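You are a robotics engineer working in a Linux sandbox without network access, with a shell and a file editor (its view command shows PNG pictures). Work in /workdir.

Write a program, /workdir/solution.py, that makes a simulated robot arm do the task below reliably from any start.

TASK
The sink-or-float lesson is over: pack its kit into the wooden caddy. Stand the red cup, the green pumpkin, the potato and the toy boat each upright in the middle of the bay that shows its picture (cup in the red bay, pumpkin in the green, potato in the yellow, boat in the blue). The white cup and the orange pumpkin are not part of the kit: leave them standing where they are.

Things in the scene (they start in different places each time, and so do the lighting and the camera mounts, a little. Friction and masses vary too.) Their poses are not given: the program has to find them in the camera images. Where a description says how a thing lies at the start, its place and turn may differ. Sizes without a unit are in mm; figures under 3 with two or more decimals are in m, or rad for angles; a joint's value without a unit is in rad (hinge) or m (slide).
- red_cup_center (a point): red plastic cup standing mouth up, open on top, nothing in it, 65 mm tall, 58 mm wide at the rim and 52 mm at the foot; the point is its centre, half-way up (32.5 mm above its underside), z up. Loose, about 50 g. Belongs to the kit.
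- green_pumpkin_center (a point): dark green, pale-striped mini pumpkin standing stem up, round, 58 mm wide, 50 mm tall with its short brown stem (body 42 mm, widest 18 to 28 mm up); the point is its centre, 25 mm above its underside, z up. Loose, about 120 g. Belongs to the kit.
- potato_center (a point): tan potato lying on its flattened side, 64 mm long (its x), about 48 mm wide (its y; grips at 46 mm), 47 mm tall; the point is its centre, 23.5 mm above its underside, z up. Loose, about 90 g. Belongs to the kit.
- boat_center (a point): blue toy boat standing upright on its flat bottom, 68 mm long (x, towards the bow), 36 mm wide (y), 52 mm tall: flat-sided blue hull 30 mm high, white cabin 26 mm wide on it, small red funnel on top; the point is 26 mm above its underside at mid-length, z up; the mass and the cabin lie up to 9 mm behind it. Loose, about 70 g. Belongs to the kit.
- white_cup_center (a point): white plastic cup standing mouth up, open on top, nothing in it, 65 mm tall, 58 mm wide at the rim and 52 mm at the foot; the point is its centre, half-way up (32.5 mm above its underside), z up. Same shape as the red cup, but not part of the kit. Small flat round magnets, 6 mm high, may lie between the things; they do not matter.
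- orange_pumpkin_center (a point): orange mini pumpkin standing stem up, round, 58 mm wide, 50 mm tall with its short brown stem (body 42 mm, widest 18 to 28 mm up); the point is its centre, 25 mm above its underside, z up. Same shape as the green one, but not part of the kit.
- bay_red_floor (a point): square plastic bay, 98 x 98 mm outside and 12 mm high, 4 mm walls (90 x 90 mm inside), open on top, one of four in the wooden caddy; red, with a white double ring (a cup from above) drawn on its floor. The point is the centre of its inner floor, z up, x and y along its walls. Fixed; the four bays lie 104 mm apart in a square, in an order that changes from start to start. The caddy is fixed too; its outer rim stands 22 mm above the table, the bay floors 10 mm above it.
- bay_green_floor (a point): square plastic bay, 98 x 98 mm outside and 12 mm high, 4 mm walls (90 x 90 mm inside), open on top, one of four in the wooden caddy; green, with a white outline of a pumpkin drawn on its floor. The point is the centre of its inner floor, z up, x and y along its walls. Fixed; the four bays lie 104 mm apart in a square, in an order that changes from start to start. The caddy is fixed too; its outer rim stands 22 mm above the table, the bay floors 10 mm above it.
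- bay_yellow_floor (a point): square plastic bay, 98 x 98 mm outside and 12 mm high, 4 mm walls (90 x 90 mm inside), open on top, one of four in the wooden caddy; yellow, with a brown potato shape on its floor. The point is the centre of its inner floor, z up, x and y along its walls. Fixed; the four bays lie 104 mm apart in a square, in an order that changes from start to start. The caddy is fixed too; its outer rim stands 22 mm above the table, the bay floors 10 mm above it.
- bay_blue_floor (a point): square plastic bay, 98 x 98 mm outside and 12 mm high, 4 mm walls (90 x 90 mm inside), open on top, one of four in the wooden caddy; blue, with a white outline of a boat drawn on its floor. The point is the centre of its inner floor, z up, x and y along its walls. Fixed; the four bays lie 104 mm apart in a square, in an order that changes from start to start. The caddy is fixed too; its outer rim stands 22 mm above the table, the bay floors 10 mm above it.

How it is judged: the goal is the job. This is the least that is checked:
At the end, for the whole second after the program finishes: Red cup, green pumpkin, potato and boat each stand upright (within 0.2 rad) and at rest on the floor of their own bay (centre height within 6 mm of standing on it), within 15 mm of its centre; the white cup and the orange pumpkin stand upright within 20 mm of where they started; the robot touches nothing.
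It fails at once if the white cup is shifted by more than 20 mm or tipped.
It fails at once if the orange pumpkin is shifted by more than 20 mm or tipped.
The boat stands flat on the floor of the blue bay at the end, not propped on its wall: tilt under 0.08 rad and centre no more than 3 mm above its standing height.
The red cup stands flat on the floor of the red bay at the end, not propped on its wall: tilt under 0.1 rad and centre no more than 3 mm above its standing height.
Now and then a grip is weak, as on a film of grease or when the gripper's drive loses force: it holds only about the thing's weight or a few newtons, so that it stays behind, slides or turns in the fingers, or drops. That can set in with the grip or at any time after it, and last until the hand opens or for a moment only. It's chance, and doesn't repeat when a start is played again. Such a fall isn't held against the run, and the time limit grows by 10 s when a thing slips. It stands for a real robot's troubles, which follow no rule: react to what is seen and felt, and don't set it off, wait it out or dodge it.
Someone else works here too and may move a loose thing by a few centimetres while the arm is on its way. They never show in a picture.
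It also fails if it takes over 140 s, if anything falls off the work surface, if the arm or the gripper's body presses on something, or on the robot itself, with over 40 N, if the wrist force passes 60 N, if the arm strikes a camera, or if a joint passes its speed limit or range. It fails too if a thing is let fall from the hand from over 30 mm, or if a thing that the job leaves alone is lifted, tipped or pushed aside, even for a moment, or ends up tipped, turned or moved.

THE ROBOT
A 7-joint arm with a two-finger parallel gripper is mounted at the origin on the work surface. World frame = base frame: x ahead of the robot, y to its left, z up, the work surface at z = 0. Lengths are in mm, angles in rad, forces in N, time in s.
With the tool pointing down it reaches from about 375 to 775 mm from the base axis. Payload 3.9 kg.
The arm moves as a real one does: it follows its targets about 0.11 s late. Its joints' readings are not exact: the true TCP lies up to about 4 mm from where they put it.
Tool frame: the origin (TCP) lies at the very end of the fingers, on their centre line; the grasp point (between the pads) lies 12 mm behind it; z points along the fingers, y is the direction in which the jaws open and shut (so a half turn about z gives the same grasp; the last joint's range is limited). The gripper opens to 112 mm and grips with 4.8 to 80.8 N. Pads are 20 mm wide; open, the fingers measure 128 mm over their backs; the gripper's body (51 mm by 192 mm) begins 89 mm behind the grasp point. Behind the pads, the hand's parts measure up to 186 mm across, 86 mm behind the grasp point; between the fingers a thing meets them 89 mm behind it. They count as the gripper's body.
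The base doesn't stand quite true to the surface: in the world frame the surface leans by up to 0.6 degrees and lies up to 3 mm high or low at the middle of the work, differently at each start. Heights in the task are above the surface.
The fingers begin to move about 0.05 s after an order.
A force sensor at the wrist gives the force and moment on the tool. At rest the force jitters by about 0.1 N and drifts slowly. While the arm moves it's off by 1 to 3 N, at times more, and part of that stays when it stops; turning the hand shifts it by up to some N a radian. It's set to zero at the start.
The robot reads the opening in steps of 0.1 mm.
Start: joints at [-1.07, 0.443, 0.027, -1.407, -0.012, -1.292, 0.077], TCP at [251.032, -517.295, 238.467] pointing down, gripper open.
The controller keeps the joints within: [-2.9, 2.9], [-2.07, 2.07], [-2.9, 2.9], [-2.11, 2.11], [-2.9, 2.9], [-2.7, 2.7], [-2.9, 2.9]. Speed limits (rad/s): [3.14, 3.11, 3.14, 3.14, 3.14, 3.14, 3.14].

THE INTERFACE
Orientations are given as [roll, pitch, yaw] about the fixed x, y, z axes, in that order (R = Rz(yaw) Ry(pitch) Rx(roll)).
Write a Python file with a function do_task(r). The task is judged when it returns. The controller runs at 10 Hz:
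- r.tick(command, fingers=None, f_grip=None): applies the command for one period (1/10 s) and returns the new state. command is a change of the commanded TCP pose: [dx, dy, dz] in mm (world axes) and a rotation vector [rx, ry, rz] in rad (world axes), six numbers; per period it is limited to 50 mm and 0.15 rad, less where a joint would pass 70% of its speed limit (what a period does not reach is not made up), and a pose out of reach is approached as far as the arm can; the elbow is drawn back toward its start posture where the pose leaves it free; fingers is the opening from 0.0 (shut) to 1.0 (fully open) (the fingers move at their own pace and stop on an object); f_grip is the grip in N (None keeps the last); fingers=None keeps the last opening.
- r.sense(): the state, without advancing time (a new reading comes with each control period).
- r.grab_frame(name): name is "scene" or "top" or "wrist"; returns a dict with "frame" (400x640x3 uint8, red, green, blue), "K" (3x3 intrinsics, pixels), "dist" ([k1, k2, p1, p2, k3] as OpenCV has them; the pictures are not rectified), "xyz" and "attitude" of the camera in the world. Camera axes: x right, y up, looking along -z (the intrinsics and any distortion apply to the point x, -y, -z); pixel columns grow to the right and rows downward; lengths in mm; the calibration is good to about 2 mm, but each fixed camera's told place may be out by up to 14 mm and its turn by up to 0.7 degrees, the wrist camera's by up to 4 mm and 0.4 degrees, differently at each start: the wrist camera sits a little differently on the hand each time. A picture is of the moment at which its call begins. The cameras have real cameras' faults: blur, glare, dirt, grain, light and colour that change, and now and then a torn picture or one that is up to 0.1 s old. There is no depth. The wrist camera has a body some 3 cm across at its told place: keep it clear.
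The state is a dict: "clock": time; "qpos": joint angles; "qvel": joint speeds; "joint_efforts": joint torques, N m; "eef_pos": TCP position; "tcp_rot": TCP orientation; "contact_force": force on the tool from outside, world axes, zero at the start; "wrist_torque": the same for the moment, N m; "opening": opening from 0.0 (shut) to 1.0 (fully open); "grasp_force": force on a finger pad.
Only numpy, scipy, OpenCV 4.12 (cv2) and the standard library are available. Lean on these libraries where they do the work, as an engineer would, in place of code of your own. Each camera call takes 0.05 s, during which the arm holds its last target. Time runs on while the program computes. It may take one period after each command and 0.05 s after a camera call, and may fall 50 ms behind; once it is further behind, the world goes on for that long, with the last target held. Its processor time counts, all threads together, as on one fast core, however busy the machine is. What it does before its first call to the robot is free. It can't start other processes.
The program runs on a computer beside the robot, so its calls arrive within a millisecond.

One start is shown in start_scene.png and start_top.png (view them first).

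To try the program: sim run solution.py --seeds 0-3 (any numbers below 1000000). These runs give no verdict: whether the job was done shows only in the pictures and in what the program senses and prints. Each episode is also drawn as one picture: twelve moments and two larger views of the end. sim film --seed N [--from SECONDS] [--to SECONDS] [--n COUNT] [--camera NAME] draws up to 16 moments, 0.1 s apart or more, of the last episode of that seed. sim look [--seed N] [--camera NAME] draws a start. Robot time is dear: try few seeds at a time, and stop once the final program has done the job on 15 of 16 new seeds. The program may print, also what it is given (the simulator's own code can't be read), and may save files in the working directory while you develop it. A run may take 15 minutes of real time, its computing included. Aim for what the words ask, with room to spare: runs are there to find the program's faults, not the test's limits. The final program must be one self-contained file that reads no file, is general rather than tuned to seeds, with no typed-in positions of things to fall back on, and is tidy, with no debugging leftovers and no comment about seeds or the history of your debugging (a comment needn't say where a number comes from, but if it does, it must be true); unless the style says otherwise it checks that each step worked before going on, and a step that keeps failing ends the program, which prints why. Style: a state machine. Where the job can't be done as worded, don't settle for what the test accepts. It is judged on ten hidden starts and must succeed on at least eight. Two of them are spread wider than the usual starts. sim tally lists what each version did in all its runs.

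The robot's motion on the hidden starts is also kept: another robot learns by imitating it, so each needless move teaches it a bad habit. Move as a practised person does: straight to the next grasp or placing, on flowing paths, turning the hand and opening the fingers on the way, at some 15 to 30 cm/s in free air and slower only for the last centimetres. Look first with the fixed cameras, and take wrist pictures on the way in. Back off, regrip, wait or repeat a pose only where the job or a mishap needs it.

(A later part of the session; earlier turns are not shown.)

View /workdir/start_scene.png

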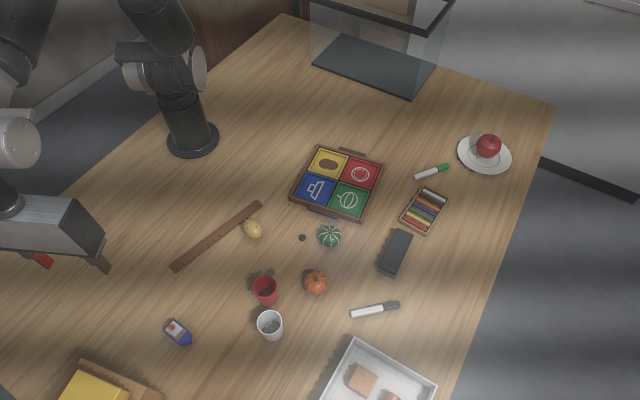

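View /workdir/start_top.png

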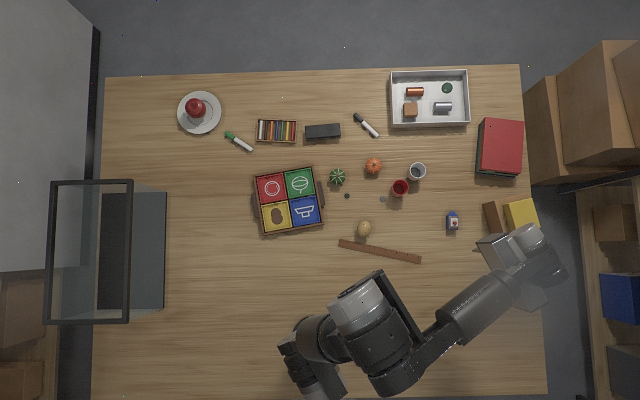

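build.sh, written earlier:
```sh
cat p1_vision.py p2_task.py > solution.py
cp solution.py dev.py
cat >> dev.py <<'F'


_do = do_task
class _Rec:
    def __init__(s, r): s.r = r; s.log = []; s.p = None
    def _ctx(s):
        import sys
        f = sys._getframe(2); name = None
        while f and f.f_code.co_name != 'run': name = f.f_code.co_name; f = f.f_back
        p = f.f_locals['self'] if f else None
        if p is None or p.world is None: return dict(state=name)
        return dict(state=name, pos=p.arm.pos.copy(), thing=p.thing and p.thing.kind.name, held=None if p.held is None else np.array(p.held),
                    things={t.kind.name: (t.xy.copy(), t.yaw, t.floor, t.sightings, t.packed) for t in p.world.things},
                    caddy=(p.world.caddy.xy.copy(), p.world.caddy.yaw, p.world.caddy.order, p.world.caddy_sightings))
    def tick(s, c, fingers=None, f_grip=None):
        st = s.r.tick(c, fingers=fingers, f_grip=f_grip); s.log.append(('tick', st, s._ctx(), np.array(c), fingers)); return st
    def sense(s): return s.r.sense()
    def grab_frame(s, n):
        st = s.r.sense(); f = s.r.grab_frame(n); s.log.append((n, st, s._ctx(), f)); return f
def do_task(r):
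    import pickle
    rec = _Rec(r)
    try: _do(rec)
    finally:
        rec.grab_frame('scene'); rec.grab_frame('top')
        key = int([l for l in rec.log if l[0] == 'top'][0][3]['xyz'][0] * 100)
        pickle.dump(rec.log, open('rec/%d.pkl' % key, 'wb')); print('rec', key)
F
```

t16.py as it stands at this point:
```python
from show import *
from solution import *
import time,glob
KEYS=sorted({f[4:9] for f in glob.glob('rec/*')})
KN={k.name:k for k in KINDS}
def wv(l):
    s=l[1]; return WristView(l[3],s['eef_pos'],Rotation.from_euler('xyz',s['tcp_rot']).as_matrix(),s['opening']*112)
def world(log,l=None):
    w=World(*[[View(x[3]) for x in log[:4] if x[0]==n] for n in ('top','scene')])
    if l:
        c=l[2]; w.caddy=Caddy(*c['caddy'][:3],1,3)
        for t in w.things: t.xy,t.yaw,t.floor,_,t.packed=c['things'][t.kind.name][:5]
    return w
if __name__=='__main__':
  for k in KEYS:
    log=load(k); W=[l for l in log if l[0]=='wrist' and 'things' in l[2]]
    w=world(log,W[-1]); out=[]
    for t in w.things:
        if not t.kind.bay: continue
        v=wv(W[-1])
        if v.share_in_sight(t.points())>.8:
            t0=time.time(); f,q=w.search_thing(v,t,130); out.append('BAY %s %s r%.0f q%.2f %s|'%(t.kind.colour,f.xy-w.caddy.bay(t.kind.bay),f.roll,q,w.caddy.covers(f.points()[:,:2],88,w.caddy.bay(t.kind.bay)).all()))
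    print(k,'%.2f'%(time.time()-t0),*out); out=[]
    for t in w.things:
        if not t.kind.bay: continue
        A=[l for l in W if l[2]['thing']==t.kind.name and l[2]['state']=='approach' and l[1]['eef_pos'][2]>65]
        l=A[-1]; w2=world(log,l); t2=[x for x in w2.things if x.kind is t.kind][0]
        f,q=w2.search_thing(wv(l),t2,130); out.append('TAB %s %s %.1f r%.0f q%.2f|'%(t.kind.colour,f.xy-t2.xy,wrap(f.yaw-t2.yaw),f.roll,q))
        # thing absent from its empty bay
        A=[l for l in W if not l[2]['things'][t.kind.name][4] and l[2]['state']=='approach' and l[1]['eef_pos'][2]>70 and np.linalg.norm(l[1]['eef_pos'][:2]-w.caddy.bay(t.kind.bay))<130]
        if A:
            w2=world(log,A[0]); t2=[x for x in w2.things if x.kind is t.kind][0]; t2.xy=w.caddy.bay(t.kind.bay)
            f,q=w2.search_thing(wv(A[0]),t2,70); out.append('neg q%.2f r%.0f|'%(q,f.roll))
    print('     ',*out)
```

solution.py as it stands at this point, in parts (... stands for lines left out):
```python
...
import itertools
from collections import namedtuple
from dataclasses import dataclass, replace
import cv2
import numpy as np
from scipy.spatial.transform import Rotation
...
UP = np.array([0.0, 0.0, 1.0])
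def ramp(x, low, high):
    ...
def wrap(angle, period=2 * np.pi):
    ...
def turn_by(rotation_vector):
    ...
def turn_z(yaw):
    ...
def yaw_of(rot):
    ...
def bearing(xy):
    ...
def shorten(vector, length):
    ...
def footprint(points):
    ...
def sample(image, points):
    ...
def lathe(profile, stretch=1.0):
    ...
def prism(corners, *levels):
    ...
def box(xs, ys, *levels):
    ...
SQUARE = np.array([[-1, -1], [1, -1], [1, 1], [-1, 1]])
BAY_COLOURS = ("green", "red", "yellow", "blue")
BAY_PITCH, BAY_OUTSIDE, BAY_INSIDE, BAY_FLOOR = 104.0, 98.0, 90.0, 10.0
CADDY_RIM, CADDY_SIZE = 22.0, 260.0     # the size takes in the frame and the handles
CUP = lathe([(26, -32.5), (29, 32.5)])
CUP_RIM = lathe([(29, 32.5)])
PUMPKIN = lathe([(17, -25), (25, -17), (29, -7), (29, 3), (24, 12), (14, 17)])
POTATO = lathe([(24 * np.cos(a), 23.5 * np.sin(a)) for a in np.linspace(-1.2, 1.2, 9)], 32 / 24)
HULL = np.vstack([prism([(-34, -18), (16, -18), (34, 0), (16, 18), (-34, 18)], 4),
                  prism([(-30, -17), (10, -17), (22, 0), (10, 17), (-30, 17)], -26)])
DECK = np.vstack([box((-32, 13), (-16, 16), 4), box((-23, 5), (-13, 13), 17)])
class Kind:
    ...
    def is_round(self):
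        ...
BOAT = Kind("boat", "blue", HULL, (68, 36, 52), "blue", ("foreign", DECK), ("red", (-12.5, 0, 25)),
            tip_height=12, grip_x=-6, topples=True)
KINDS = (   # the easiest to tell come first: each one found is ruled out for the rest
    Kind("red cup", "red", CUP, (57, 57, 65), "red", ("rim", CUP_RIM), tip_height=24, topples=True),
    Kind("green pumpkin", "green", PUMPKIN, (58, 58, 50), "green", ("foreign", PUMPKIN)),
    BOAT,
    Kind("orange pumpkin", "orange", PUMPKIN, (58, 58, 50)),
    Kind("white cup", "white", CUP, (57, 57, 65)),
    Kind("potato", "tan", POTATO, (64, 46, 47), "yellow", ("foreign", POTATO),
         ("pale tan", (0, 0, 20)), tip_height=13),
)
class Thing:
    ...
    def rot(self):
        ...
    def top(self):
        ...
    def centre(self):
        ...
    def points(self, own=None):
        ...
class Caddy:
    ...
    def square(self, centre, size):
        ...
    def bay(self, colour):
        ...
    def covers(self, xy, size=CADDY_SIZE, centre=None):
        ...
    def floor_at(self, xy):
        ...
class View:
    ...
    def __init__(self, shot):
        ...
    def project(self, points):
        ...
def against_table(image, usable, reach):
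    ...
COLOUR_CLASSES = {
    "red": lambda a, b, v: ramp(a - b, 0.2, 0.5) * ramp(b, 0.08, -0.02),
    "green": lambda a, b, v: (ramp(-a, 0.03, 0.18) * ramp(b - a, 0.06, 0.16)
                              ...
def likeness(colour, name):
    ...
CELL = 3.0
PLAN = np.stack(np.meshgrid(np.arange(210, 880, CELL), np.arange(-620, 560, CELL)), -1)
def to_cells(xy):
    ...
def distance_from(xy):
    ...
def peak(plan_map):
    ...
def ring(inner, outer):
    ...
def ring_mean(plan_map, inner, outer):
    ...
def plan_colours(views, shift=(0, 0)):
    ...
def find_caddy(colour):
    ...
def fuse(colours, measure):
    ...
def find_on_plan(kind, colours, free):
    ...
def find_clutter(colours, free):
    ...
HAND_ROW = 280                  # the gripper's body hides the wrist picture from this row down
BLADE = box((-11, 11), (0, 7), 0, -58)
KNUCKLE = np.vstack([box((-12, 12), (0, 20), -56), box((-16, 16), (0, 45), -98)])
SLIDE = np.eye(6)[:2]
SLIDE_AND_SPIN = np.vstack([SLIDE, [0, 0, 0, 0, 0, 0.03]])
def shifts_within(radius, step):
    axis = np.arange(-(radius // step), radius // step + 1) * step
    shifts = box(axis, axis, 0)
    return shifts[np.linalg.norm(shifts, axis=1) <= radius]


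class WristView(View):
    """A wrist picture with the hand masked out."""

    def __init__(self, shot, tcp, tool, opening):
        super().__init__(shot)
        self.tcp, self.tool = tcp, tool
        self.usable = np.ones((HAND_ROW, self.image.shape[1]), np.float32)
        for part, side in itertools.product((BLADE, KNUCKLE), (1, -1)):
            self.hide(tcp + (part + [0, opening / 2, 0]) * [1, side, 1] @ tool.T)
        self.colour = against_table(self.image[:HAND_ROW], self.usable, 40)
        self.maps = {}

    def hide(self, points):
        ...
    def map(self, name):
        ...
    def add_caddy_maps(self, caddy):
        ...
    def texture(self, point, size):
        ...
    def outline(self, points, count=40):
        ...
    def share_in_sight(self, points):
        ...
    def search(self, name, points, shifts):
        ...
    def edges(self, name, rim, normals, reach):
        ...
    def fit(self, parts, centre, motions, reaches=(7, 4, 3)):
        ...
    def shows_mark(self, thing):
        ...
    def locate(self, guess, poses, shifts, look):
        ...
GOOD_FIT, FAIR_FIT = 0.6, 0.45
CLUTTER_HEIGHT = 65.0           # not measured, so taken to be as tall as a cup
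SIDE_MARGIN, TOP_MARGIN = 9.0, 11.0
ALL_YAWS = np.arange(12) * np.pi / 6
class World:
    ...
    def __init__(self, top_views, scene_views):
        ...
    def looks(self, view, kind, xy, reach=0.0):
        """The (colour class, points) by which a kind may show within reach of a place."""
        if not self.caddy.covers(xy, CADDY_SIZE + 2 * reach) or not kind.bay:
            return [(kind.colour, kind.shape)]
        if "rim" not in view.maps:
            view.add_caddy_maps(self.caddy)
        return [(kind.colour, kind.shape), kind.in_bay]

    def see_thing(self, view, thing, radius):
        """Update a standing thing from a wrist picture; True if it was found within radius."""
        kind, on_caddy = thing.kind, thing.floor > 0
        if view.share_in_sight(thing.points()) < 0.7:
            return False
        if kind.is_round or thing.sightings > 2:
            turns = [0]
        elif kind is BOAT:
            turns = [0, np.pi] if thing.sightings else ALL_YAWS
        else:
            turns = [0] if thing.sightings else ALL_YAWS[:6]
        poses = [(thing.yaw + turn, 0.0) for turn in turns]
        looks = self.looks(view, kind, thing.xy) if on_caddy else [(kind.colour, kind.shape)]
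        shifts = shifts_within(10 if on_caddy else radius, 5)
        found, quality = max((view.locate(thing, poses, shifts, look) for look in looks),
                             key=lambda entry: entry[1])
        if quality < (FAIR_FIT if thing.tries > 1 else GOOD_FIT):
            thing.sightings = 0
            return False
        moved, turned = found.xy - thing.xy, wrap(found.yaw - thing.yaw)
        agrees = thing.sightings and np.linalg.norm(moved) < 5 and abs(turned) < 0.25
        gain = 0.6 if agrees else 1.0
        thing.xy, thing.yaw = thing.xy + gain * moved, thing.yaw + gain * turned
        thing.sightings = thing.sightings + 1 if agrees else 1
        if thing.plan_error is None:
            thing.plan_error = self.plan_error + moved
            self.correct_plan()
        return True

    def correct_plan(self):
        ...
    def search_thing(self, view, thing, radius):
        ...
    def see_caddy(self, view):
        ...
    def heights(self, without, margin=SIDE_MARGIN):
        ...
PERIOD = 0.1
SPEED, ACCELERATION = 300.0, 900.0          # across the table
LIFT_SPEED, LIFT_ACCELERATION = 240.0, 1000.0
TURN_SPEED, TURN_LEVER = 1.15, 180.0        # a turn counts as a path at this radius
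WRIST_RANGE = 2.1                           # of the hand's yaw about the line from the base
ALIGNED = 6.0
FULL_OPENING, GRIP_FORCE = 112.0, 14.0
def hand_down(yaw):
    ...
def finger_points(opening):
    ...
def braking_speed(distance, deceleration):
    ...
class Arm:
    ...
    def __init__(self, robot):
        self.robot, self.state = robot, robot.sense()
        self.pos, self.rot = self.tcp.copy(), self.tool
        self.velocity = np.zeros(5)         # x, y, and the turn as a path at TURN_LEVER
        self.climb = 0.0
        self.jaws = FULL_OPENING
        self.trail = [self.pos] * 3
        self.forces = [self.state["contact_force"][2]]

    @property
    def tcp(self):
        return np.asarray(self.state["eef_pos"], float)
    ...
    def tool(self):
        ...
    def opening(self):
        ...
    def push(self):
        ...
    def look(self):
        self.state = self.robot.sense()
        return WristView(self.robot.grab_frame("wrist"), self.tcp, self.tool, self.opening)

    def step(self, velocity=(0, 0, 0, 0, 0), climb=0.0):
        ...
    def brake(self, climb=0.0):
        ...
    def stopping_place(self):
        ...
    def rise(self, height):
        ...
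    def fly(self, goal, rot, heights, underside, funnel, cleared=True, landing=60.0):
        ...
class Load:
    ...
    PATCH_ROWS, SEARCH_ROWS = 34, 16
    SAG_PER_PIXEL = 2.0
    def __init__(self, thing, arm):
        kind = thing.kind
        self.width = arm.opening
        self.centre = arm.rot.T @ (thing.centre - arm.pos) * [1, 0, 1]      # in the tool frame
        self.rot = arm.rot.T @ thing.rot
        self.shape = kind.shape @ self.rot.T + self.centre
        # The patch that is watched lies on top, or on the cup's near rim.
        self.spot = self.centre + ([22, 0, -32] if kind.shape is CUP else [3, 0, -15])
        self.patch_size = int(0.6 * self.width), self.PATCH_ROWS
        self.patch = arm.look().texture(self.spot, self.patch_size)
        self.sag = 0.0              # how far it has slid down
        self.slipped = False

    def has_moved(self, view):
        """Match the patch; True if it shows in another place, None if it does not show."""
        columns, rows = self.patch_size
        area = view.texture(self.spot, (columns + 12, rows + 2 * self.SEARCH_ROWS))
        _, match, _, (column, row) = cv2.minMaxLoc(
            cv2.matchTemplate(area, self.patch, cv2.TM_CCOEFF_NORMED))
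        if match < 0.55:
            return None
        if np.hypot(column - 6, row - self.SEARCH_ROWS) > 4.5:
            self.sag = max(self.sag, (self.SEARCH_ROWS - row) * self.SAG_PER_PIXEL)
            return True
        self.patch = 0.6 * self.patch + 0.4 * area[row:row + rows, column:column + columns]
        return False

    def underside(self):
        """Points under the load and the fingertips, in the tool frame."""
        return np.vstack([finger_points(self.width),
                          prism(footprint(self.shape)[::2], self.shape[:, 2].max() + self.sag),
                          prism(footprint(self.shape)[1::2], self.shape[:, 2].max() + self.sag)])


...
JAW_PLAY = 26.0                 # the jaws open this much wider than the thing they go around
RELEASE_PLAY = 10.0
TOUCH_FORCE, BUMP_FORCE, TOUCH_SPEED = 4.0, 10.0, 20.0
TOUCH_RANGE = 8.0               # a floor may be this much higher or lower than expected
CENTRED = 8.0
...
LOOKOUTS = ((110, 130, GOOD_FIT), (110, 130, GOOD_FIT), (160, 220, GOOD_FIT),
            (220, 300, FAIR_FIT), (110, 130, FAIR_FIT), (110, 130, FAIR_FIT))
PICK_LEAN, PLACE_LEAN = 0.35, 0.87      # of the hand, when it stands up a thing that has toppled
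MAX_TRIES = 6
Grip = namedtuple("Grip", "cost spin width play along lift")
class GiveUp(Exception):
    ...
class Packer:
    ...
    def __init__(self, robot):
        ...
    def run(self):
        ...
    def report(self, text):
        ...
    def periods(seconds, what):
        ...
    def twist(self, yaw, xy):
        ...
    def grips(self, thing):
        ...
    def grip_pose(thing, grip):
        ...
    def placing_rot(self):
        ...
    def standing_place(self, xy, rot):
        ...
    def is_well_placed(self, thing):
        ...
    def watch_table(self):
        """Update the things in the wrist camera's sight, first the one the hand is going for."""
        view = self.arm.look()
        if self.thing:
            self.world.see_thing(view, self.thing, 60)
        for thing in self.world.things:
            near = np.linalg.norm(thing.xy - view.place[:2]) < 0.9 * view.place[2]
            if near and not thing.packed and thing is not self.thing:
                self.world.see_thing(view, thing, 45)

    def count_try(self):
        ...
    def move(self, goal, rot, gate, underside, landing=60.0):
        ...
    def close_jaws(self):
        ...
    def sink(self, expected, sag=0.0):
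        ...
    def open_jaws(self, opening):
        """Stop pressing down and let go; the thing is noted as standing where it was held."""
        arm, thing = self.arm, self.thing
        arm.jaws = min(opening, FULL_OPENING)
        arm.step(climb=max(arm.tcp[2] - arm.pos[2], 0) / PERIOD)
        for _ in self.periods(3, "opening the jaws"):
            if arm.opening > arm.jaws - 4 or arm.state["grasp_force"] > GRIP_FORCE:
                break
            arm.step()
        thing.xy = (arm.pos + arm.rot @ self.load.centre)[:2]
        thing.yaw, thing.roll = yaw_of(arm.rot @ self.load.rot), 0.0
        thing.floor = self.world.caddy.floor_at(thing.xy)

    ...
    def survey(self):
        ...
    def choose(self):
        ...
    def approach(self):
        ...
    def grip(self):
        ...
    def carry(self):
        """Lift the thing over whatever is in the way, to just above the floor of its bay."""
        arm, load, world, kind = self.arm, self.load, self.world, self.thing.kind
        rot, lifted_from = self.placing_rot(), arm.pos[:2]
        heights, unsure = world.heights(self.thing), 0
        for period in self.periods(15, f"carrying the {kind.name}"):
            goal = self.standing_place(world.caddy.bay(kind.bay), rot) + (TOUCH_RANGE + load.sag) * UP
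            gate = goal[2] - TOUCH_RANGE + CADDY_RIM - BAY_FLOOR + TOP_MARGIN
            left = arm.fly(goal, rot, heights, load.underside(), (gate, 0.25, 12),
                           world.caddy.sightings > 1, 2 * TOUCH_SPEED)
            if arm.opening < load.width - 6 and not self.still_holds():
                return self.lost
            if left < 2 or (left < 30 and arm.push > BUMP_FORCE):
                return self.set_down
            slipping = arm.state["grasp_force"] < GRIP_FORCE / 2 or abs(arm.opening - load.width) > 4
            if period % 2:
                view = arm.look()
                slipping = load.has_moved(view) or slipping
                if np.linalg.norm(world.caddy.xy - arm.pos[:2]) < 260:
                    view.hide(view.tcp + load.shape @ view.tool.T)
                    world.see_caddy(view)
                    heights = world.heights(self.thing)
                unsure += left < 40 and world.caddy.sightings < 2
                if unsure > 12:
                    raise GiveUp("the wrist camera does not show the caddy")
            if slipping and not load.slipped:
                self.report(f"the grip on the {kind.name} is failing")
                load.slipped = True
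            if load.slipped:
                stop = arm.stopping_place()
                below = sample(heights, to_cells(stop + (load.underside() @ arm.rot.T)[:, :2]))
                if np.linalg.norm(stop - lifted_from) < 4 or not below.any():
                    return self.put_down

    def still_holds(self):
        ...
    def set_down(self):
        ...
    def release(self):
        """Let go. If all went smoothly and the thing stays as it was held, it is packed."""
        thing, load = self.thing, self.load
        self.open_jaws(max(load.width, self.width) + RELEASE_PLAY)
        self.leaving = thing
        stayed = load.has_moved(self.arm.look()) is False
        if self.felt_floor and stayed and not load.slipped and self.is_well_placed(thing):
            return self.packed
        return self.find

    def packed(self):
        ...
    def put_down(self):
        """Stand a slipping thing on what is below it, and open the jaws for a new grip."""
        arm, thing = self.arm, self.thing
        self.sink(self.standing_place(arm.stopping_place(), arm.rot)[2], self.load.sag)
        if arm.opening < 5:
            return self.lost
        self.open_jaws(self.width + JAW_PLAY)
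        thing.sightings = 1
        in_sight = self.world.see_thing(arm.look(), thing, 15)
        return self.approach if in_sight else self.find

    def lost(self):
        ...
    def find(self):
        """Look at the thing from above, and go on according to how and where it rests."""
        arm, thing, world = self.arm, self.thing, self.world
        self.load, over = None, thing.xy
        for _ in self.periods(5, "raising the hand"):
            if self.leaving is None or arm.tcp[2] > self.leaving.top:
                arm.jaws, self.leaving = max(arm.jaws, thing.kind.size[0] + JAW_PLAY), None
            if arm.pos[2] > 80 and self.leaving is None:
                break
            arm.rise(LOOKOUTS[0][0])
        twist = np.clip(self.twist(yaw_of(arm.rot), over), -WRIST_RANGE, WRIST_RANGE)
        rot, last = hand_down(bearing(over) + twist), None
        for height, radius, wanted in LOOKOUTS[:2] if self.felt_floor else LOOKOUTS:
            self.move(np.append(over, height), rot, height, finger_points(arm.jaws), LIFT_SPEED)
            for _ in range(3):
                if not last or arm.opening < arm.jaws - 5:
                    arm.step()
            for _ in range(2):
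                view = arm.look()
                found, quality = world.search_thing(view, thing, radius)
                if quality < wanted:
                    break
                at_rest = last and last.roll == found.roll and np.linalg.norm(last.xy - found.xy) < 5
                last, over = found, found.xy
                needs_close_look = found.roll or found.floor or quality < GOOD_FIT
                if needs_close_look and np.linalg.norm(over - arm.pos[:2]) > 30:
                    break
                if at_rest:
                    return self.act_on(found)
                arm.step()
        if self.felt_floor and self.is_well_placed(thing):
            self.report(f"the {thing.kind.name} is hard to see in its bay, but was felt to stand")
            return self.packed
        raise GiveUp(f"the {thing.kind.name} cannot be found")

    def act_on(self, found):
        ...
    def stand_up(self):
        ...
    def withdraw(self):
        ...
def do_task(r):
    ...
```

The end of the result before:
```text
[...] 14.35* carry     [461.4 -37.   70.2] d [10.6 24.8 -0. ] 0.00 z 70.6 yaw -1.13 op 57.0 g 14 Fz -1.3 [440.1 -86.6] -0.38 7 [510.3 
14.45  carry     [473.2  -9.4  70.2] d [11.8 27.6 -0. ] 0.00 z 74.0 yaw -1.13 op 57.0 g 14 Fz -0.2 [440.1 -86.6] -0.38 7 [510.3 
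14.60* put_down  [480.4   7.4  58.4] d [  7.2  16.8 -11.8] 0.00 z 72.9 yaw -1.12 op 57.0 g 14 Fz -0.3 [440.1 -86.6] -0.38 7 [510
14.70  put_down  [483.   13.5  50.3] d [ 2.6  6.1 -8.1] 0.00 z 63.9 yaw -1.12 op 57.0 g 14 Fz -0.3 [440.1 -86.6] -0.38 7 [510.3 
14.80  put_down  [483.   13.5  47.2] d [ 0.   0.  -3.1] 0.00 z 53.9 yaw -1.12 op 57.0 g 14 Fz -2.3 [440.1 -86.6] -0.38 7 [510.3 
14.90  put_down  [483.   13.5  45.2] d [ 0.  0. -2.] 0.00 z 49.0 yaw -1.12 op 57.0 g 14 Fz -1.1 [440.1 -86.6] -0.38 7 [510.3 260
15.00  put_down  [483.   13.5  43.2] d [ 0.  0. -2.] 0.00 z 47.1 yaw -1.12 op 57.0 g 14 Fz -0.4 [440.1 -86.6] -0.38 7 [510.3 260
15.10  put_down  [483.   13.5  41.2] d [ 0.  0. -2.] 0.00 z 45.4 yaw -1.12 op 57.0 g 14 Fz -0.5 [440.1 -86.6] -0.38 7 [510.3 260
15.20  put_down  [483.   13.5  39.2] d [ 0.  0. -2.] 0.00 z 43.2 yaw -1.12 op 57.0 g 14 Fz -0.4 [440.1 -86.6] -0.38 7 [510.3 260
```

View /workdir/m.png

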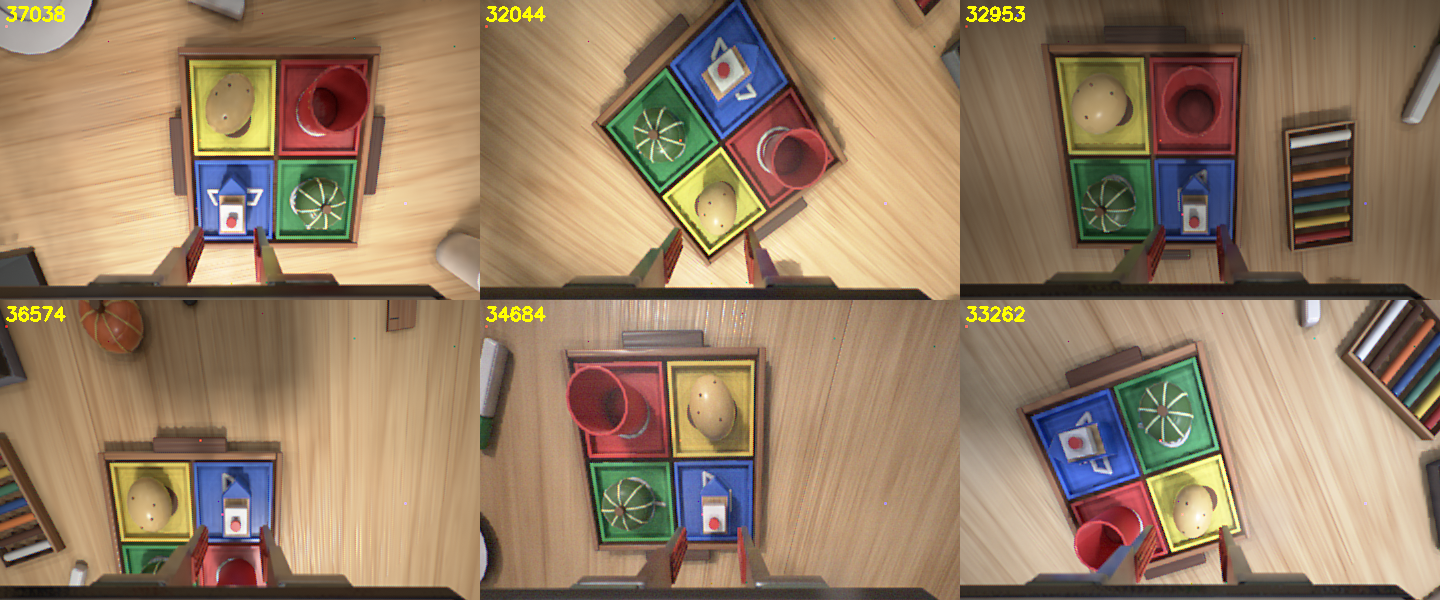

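```bash
cd /workdir; cat > t17.py <<'E'
from t16 import *
for k in ['32044','34684','36574']:
    log=load(k); d=[]
    for l in log:
        if l[0]=='wrist':
            s=l[1]; R=Rotation.from_euler('xyz',s['tcp_rot']).as_matrix(); e=R.T@(l[3]['xyz']-s['eef_pos'])-[78.86,13.85,-191.5]
            if np.linalg.norm(e)>2: print(k,'%.2f'%s['clock'],l[2]['state'],e)
log=load('37038'); l=[l for l in log if l[0]=='wrist' and l[2]['state']=='put_down'][0]; w=world(log,l); v=wv(l); t=w.things[0]; v.add_caddy_maps(w.caddy)
print(v.share_in_sight(t.points()))
for look in [('red',CUP),('rim',CUP_RIM)]:
    f,q=v.locate(t,[(0,0)],shifts_within(15,5),look); print(f.xy-t.xy,q)
for k in KEYS:
    log=load(k); o=[]
    L=[l for l in log if l[0]=='wrist' and l[2]['state']=='approach' and l[2]['thing']=='red cup'][-4:]; w=world(log,L[-1]); t=w.things[0]
    for l in L:
        v=wv(l); v.add_caddy_maps(w.caddy)
        for look in [('red',CUP),('rim',CUP_RIM)]:
            f,q=v.locate(t,[(0,0)],shifts_within(40,5),look); o.append('%s %.2f'%((v.tool.T@np.append(f.xy-t.xy,0))[:2],q))
        o.append('|')
    print(k,*o)
E
python3 t17.py
```

```text
32044 1.30 approach [-7.4 13.8 -7.2]
32044 5.15 carry [-2.3  7.8 -1. ]
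34684 4.55 carry [ 7.9  4.5 -0.1]
34684 12.80 approach [-2.7 -2.4 -4. ]
34684 14.45 carry [5.5 6.5 0.9]
34684 23.95 carry [15.6  7.8 -0. ]
34684 24.95 carry [ 3.   1.7 -1.8]
34684 27.80 approach [-11.3   1.1  -0.2]
36574 1.94 approach [ 0.9 -0.6 -7.1]
36574 10.99 carry [10.2  5.3  0.1]
36574 11.49 carry [16.9 10.3  3.2]
36574 20.64 carry [ 0.5  0.9 -3.6]
36574 23.09 approach [-6.6 -4.2 -0.1]
0.725
[ 3.8 -0.6] 0.6414234264180493
[ 4.2 -1.4] 0.5808502612127208
30746 [-0.4 -0.3] 0.96 [0.8 1.5] 0.47 | [-0.4 -0.1] 0.89 [0.9 1.6] 0.48 | [0.3 0.1] 0.83 [2.7 0.3] 0.47 | [0.7 0. ] 0.90 [ 2.7 -0.6] 0.37 |
32044 [-0.9  0.4] 0.86 [-1.4 -0.2] 0.35 | [-0.  -0.1] 0.75 [ 0.5 -1.8] 0.25 | [ 0.5 -0.1] 0.87 [ 1.7 -2. ] 0.24 | [ 1.8 -0.3] 0.77 [ 1.7 -0.9] 0.27 |
32953 [ 0.8 -1.8] 0.94 [ 2.3 -0.7] 0.90 | [ 0.  -0.3] 0.96 [2.1 0.9] 0.74 | [-0.3  0.7] 0.95 [1.5 1.7] 0.62 | [-0.6  1.4] 0.95 [0.9 2.2] 0.67 |
33013 [-0.6  0.4] 0.88 [-1.4 -1.4] 0.68 | [ 0.1 -0.2] 1.00 [ 0.9 -1.1] 0.43 | [ 0.2 -0. ] 0.91 [ 2.7 -0.2] 0.36 | [ 1.  -0.1] 0.75 [2.4 0.3] 0.45 |
33081 [-1.   0.5] 0.91 [ 0.8 -3.2] 0.39 | [-0.7  0.1] 0.75 [ 5.4 -4.1] 0.52 | [ 0.4 -0.2] 0.77 [ 6.2 -0.5] 0.45 | [ 0.7 -0.3] 0.78 [ 1.3 -0.1] 0.24 |
33262 [-0.8  0.6] 0.97 [-0.  -1.5] 0.62 | [0.1 0.3] 0.83 [ 1.5 -0.8] 0.67 | [ 0.3 -0.3] 0.86 [ 2.6 -0.1] 0.83 | [ 1.  -0.5] 0.93 [2.8 0.8] 0.77 |
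33514 [-0.6  0.3] 0.82 [ 0.8 -1.3] 0.35 | [-0.8  0.3] 0.90 [ 1.1 -1. ] 0.39 | [ 0.4 -0.2] 0.78 [ 1.3 -0. ] 0.32 | [ 1.  -0.5] 0.73 [ 1.4 -0.9] 0.24 |
33569 [-1.1 -2.7] 0.68 [1.4 0.5] 0.66 | [-0.2  0.3] 0.87 [1.  0.5] 0.64 | [0.2 0.4] 0.86 [0.6 1.7] 0.42 | [0.7 0.6] 0.79 [0. 2.] 0.30 |
34684 [0.  0.7] 0.95 [0.9 0.1] 0.91 | [0.2 0. ] 1.00 [ 1.  -0.5] 0.97 | [-0.2 -0.4] 0.97 [ 1.6 -1. ] 0.88 | [ 0.  -0.7] 0.95 [ 1.4 -1. ] 0.88 |
34826 [ 0.1 -0.5] 0.63 [0.6 0.4] 0.36 | [ 0.1 -0. ] 0.74 [1.  0.7] 0.28 | [-0.   0.2] 0.74 [1.1 0.6] 0.28 | [0.2 0.2] 0.70 [0.4 0.2] 0.28 |
36001 [-1.2  0. ] 0.69 [ 2.9 -0.2] 0.60 | [-0.3  0.2] 0.94 [2.4 0.4] 0.58 | [0.3 0.7] 0.90 [2.4 1.2] 0.34 | [0.6 1.4] 0.74 [-0.5  6.3] 0.17 |
36574 [0.5 1.1] 1.00 [-0.1 -0. ] 0.46 | [0.2 0.1] 1.00 [ 0.5 -0.1] 0.48 | [-0.3 -0.6] 0.78 [ 0.2 -0.8] 0.42 | [-0.4 -1. ] 0.77 [-0.1 -0.9] 0.62 |
36691 [-0.5  2.3] 0.94 [ 1.2 -0.3] 0.43 | [-0.3  0.5] 0.84 [ 2.4 -1.4] 0.39 | [ 0.3 -1. ] 0.77 [ 2.3 -1.3] 0.34 | [ 0.7 -1.8] 0.74 [ 1.1 -2.2] 0.41 |
37038 [-1.8  2.7] 0.76 [-1.5  2.7] 0.33 | [-0.1  0. ] 0.77 [ 1.1 -0.4] 0.33 | [ 0. -0.] 0.77 [ 1.2 -0.2] 0.28 | [ 0.6 -0.1] 0.74 [ 1.1 -0.3] 0.31 |
```

```bash
cd /workdir; python3 - <<'E'
s=open('solution.py').read()
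def R(a,b):
    global s
    assert s.count(a)==1,a
    s=s.replace(a,b)
R('''    """A wrist picture with the hand masked out."""

    def __init__(self, shot, tcp, tool, opening):
        super().__init__(shot)
        self.tcp, self.tool = tcp, tool
''','''    """A wrist picture with the hand masked out. mount is the tool's pose in the camera frame."""

    def __init__(self, shot, mount, opening):
        super().__init__(shot)
        self.tcp, self.tool = self.place + self.rot @ mount[0], self.rot @ mount[1]
''')
R("self.hide(tcp + (part + [0, opening / 2, 0]) * [1, side, 1] @ tool.T)","self.hide(self.tcp + (part + [0, opening / 2, 0]) * [1, side, 1] @ self.tool.T)")
R('''        self.forces = [self.state["contact_force"][2]]

''','''        self.forces = [self.state["contact_force"][2]]
        camera = View(robot.grab_frame("wrist"))
        self.mount = camera.rot.T @ (self.tcp - camera.place), camera.rot.T @ self.tool

''')
R('''        self.state = self.robot.sense()
        return WristView(self.robot.grab_frame("wrist"), self.tcp, self.tool, self.opening)''','''        return WristView(self.robot.grab_frame("wrist"), self.mount, self.opening)''')
R('''    def see_thing(self, view, thing, radius):''','''    def see_thing(self, view, thing, radius, wanted=GOOD_FIT):''')
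R("if view.share_in_sight(thing.points()) < 0.7:","if view.share_in_sight(thing.points()) < wanted + 0.1:")
R("if quality < (FAIR_FIT if thing.tries > 1 else GOOD_FIT):","if quality < wanted:")
R("self.world.see_thing(view, self.thing, 60)","self.world.see_thing(view, self.thing, 60, FAIR_FIT if self.thing.tries > 1 else GOOD_FIT)")
R("see_thing(arm.look(), thing, 15)","see_thing(arm.look(), thing, 15, FAIR_FIT)")
R('''        self.sag = 0.0              # how far it has slid down
        self.slipped = False

    def has_moved(self, view):
        """Match the patch; True if it shows in another place, None if it does not show."""
''','''        self.sag = 0.0              # how far it has slid down
        self.odd_pictures = 0       # in a row, that show it in another place
        self.weak_periods = 0       # in a row, with little force on the pads
        self.slipped = False

    def feel(self, arm):
        weak = arm.state["grasp_force"] < GRIP_FORCE / 2 or abs(arm.opening - self.width) > 4
        self.weak_periods = self.weak_periods + 1 if weak else 0
        self.slipped |= self.weak_periods > 1

    def watch(self, view):
        """Match the patch; True if it shows where it was."""
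''')
R('''            return None
        if np.hypot(column - 6, row - self.SEARCH_ROWS) > 4.5:
            self.sag = max(self.sag, (self.SEARCH_ROWS - row) * self.SAG_PER_PIXEL)
            return True
        self.patch = 0.6 * self.patch + 0.4 * area[row:row + rows, column:column + columns]
        return False
''','''            return False
        if np.hypot(column - 6, row - self.SEARCH_ROWS) > 4.5:
            self.odd_pictures += 1
            if self.odd_pictures > 1:
                self.sag = max(self.sag, (self.SEARCH_ROWS - row) * self.SAG_PER_PIXEL)
                self.slipped = True
            return False
        self.patch = 0.6 * self.patch + 0.4 * area[row:row + rows, column:column + columns]
        self.odd_pictures = 0
        return True
''')
R('''        return np.vstack([finger_points(self.width),
                          prism(footprint(self.shape)[::2], self.shape[:, 2].max() + self.sag),
                          prism(footprint(self.shape)[1::2], self.shape[:, 2].max() + self.sag)])
''','''        bottom = prism(footprint(self.shape), self.shape[:, 2].max() + self.sag)
        return np.vstack([finger_points(self.width), bottom])
''')
R('''            slipping = arm.state["grasp_force"] < GRIP_FORCE / 2 or abs(arm.opening - load.width) > 4
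            if period % 2:
                view = arm.look()
                slipping = load.has_moved(view) or slipping
''','''            load.feel(arm)
            if period % 2 or load.odd_pictures == 1:
                view = arm.look()
                load.watch(view)
''')
R('''            if slipping and not load.slipped:
                self.report(f"the grip on the {kind.name} is failing")
                load.slipped = True
''','')
R('''        stayed = load.has_moved(self.arm.look()) is False
        if self.felt_floor and stayed and not load.slipped and self.is_well_placed(thing):
            return self.packed
''','''        stayed = load.watch(self.arm.look()) or load.watch(self.arm.look())
        if self.felt_floor and stayed and not load.slipped and self.is_well_placed(thing):
            return self.packed
        self.report(f"the {thing.kind.name} may have shifted: checking it from above")
''')
R('''        arm, thing = self.arm, self.thing
        self.sink(self.standing_place(arm.stop''','''        arm, thing = self.arm, self.thing
        self.report(f"the grip on the {thing.kind.name} is failing: putting it down")
        self.sink(self.standing_place(arm.stop''')
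open('solution.py','w').write(s)
s=open('t16.py').read()
s=s.replace("WristView(l[3],s['eef_pos'],Rotation.from_euler('xyz',s['tcp_rot']).as_matrix(),s['opening']*112)","WristView(l[3],MOUNT,s['opening']*112)")
s=s.replace("def wv","C=np.array([[0,.966,.259],[1,0,0],[0,.259,-.966]])*[1,-1,-1]; MOUNT=(C.T@-np.array([78.86,13.85,-191.5]),C.T)\ndef wv").replace("log[:4]","log[:5]")
open('t16.py','w').write(s)
E
cat >> build.sh <<'E'
cp dev.py devdrop.py
cat >> devdrop.py <<'F'

# forced drops: open the jaws briefly at a given distance from the bay, hiding that from the program
import os
_DROP = eval(open('/workdir/drop.txt').read())
_carry = Packer.carry
def carry(self):
    n = self.thing.kind.name; r = self.robot; orig = _Rec.tick
    if n not in _DROP: return _carry(self)
    d = _DROP.pop(n); left = [None]; w = self.load.width
    def tick(c, fingers=None, f_grip=None):
        if left[0] is None and np.linalg.norm(self.arm.tcp[:2] - self.world.caddy.bay(self.thing.kind.bay)) < d:
            left[0] = 2; print('   [forced drop', n, self.arm.tcp.round(), ']')
        if left[0]: left[0] -= 1; fingers = (w + 4) / 112
        st = dict(orig(r, c, fingers, f_grip)); st['opening'] = min(st['opening'], w / 112)
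        if left[0] == 0: del r.tick
        return st
    r.tick = tick
    return _carry(self)
carry.__name__='carry'; Packer.carry = carry
F
cp dev.py devlay.py
cat >> devlay.py <<'F'

# lay cup and boat on their sides instead of carrying them, once each
_LAY = {'red cup', 'boat'}
_grips = Packer.grips; _carry = Packer.carry
def grips(self, thing):
    g = list(_grips(self, thing))
    return [x for x in g if x.width > 60] if thing.kind is BOAT and 'boat' in _LAY else g
def carry(self):
    t = self.thing; arm = self.arm
    if t.kind.name not in _LAY: return _carry(self)
    _LAY.discard(t.kind.name)
    sgn = 1 if (arm.rot[:2, 0] @ t.xy) > 0 else -1
    rot = turn_by(sgn * 0.95 * arm.rot[:, 1]) @ arm.rot
    if rot[:2, 2] @ t.xy < 0: rot = turn_by(-sgn * 0.95 * arm.rot[:, 1]) @ arm.rot
    down = -((self.load.shape - self.load.centre) @ rot.T)[:, 2].min()
    goal = np.append(t.xy, down + 12) - rot @ self.load.centre
    self.move(goal, rot, goal[2] + 20, self.load.shape)
    arm.step(); self.open_jaws(self.width + 26); print('   [laid down', t.kind.name, ']')
    for i in range(5): arm.step()
    for c in (.3, .6, .8, .8):
        a = -arm.rot[:, 2] * c * 240; arm.step(np.append(a[:2], np.zeros(3)), a[2])
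    return self.find
Packer.grips = grips; Packer.carry = carry
F
E
echo "{'red cup':260,'boat':200,'potato':300,'green pumpkin':110}" > drop.txt; bash build.sh; sim run devdrop.py --seeds 16-17;  sim run devlay.py --seeds 1
```

```text
seed 16: ran (35.36 s, 0.11 s of it while the program computed)
  peaks (forces smoothed over 0.04 s; joint_speed as a share of its limit): {'wrist_N': 31.26, 'joint_speed': 0.19}; upsets: ['red_cup was moved 20 mm at 1.5 s']
  printed:
       [forced drop green pumpkin [517.  29.  75.] ]
      5.7 s  the green pumpkin may have shifted: checking it from above
     10.4 s  missed the green pumpkin: jaws at 46 mm
     15.6 s  missed the green pumpkin: jaws at 46 mm
     20.6 s  missed the green pumpkin: jaws at 46 mm
     25.9 s  missed the green pumpkin: jaws at 46 mm
     30.8 s  missed the green pumpkin: jaws at 46 mm
    Stopped: the green pumpkin is still not packed after 6 tries.
    rec 33054
seed 17: ran (38.5 s, 0.15 s of it while the program computed)
  peaks (forces smoothed over 0.04 s; joint_speed as a share of its limit): {'wrist_N': 22.94, 'joint_speed': 0.39}
  printed:
       [forced drop red cup [544. -52.  83.] ]
      5.5 s  the red cup has slipped from the fingers
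     11.9 s  the red cup stands in the red bay
       [forced drop potato [654. -25.  88.] ]
     16.4 s  the potato has slipped from the fingers
     25.1 s  the potato may have shifted: checking it from above
     26.2 s  the potato stands in the yellow bay
     27.9 s  the red cup is hard to see in its bay, but was felt to stand
     27.9 s  the red cup stands in the red bay
       [forced drop green pumpkin [554.  41.  61.] ]
     33.1 s  the green pumpkin has slipped from the fingers
    Stopped: the green pumpkin cannot be found.
    rec 35366
seed 16 drawn, picture: /workdir/pics/film_34_16.png
seed 17 drawn, picture: /workdir/pics/film_34_17.png
2 run
seed 1: ran (59.9 s, 0.1 s of it while the program computed)
  peaks (forces smoothed over 0.04 s; joint_speed as a share of its limit): {'wrist_N': 24.85, 'joint_speed': 0.63}
  printed:
       [laid down red cup ]
      8.0 s  the red cup lies on its side
     18.7 s  the red cup stands in the red bay
     24.5 s  the potato stands in the yellow bay
     31.4 s  the green pumpkin stands in the green bay
       [laid down boat ]
     40.9 s  the boat lies on its side
     57.8 s  the boat stands in the blue bay
     58.4 s  the kit is packed
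    rec 33081
seed 1 drawn, picture: /workdir/pics/film_35_1.png
1 run
```

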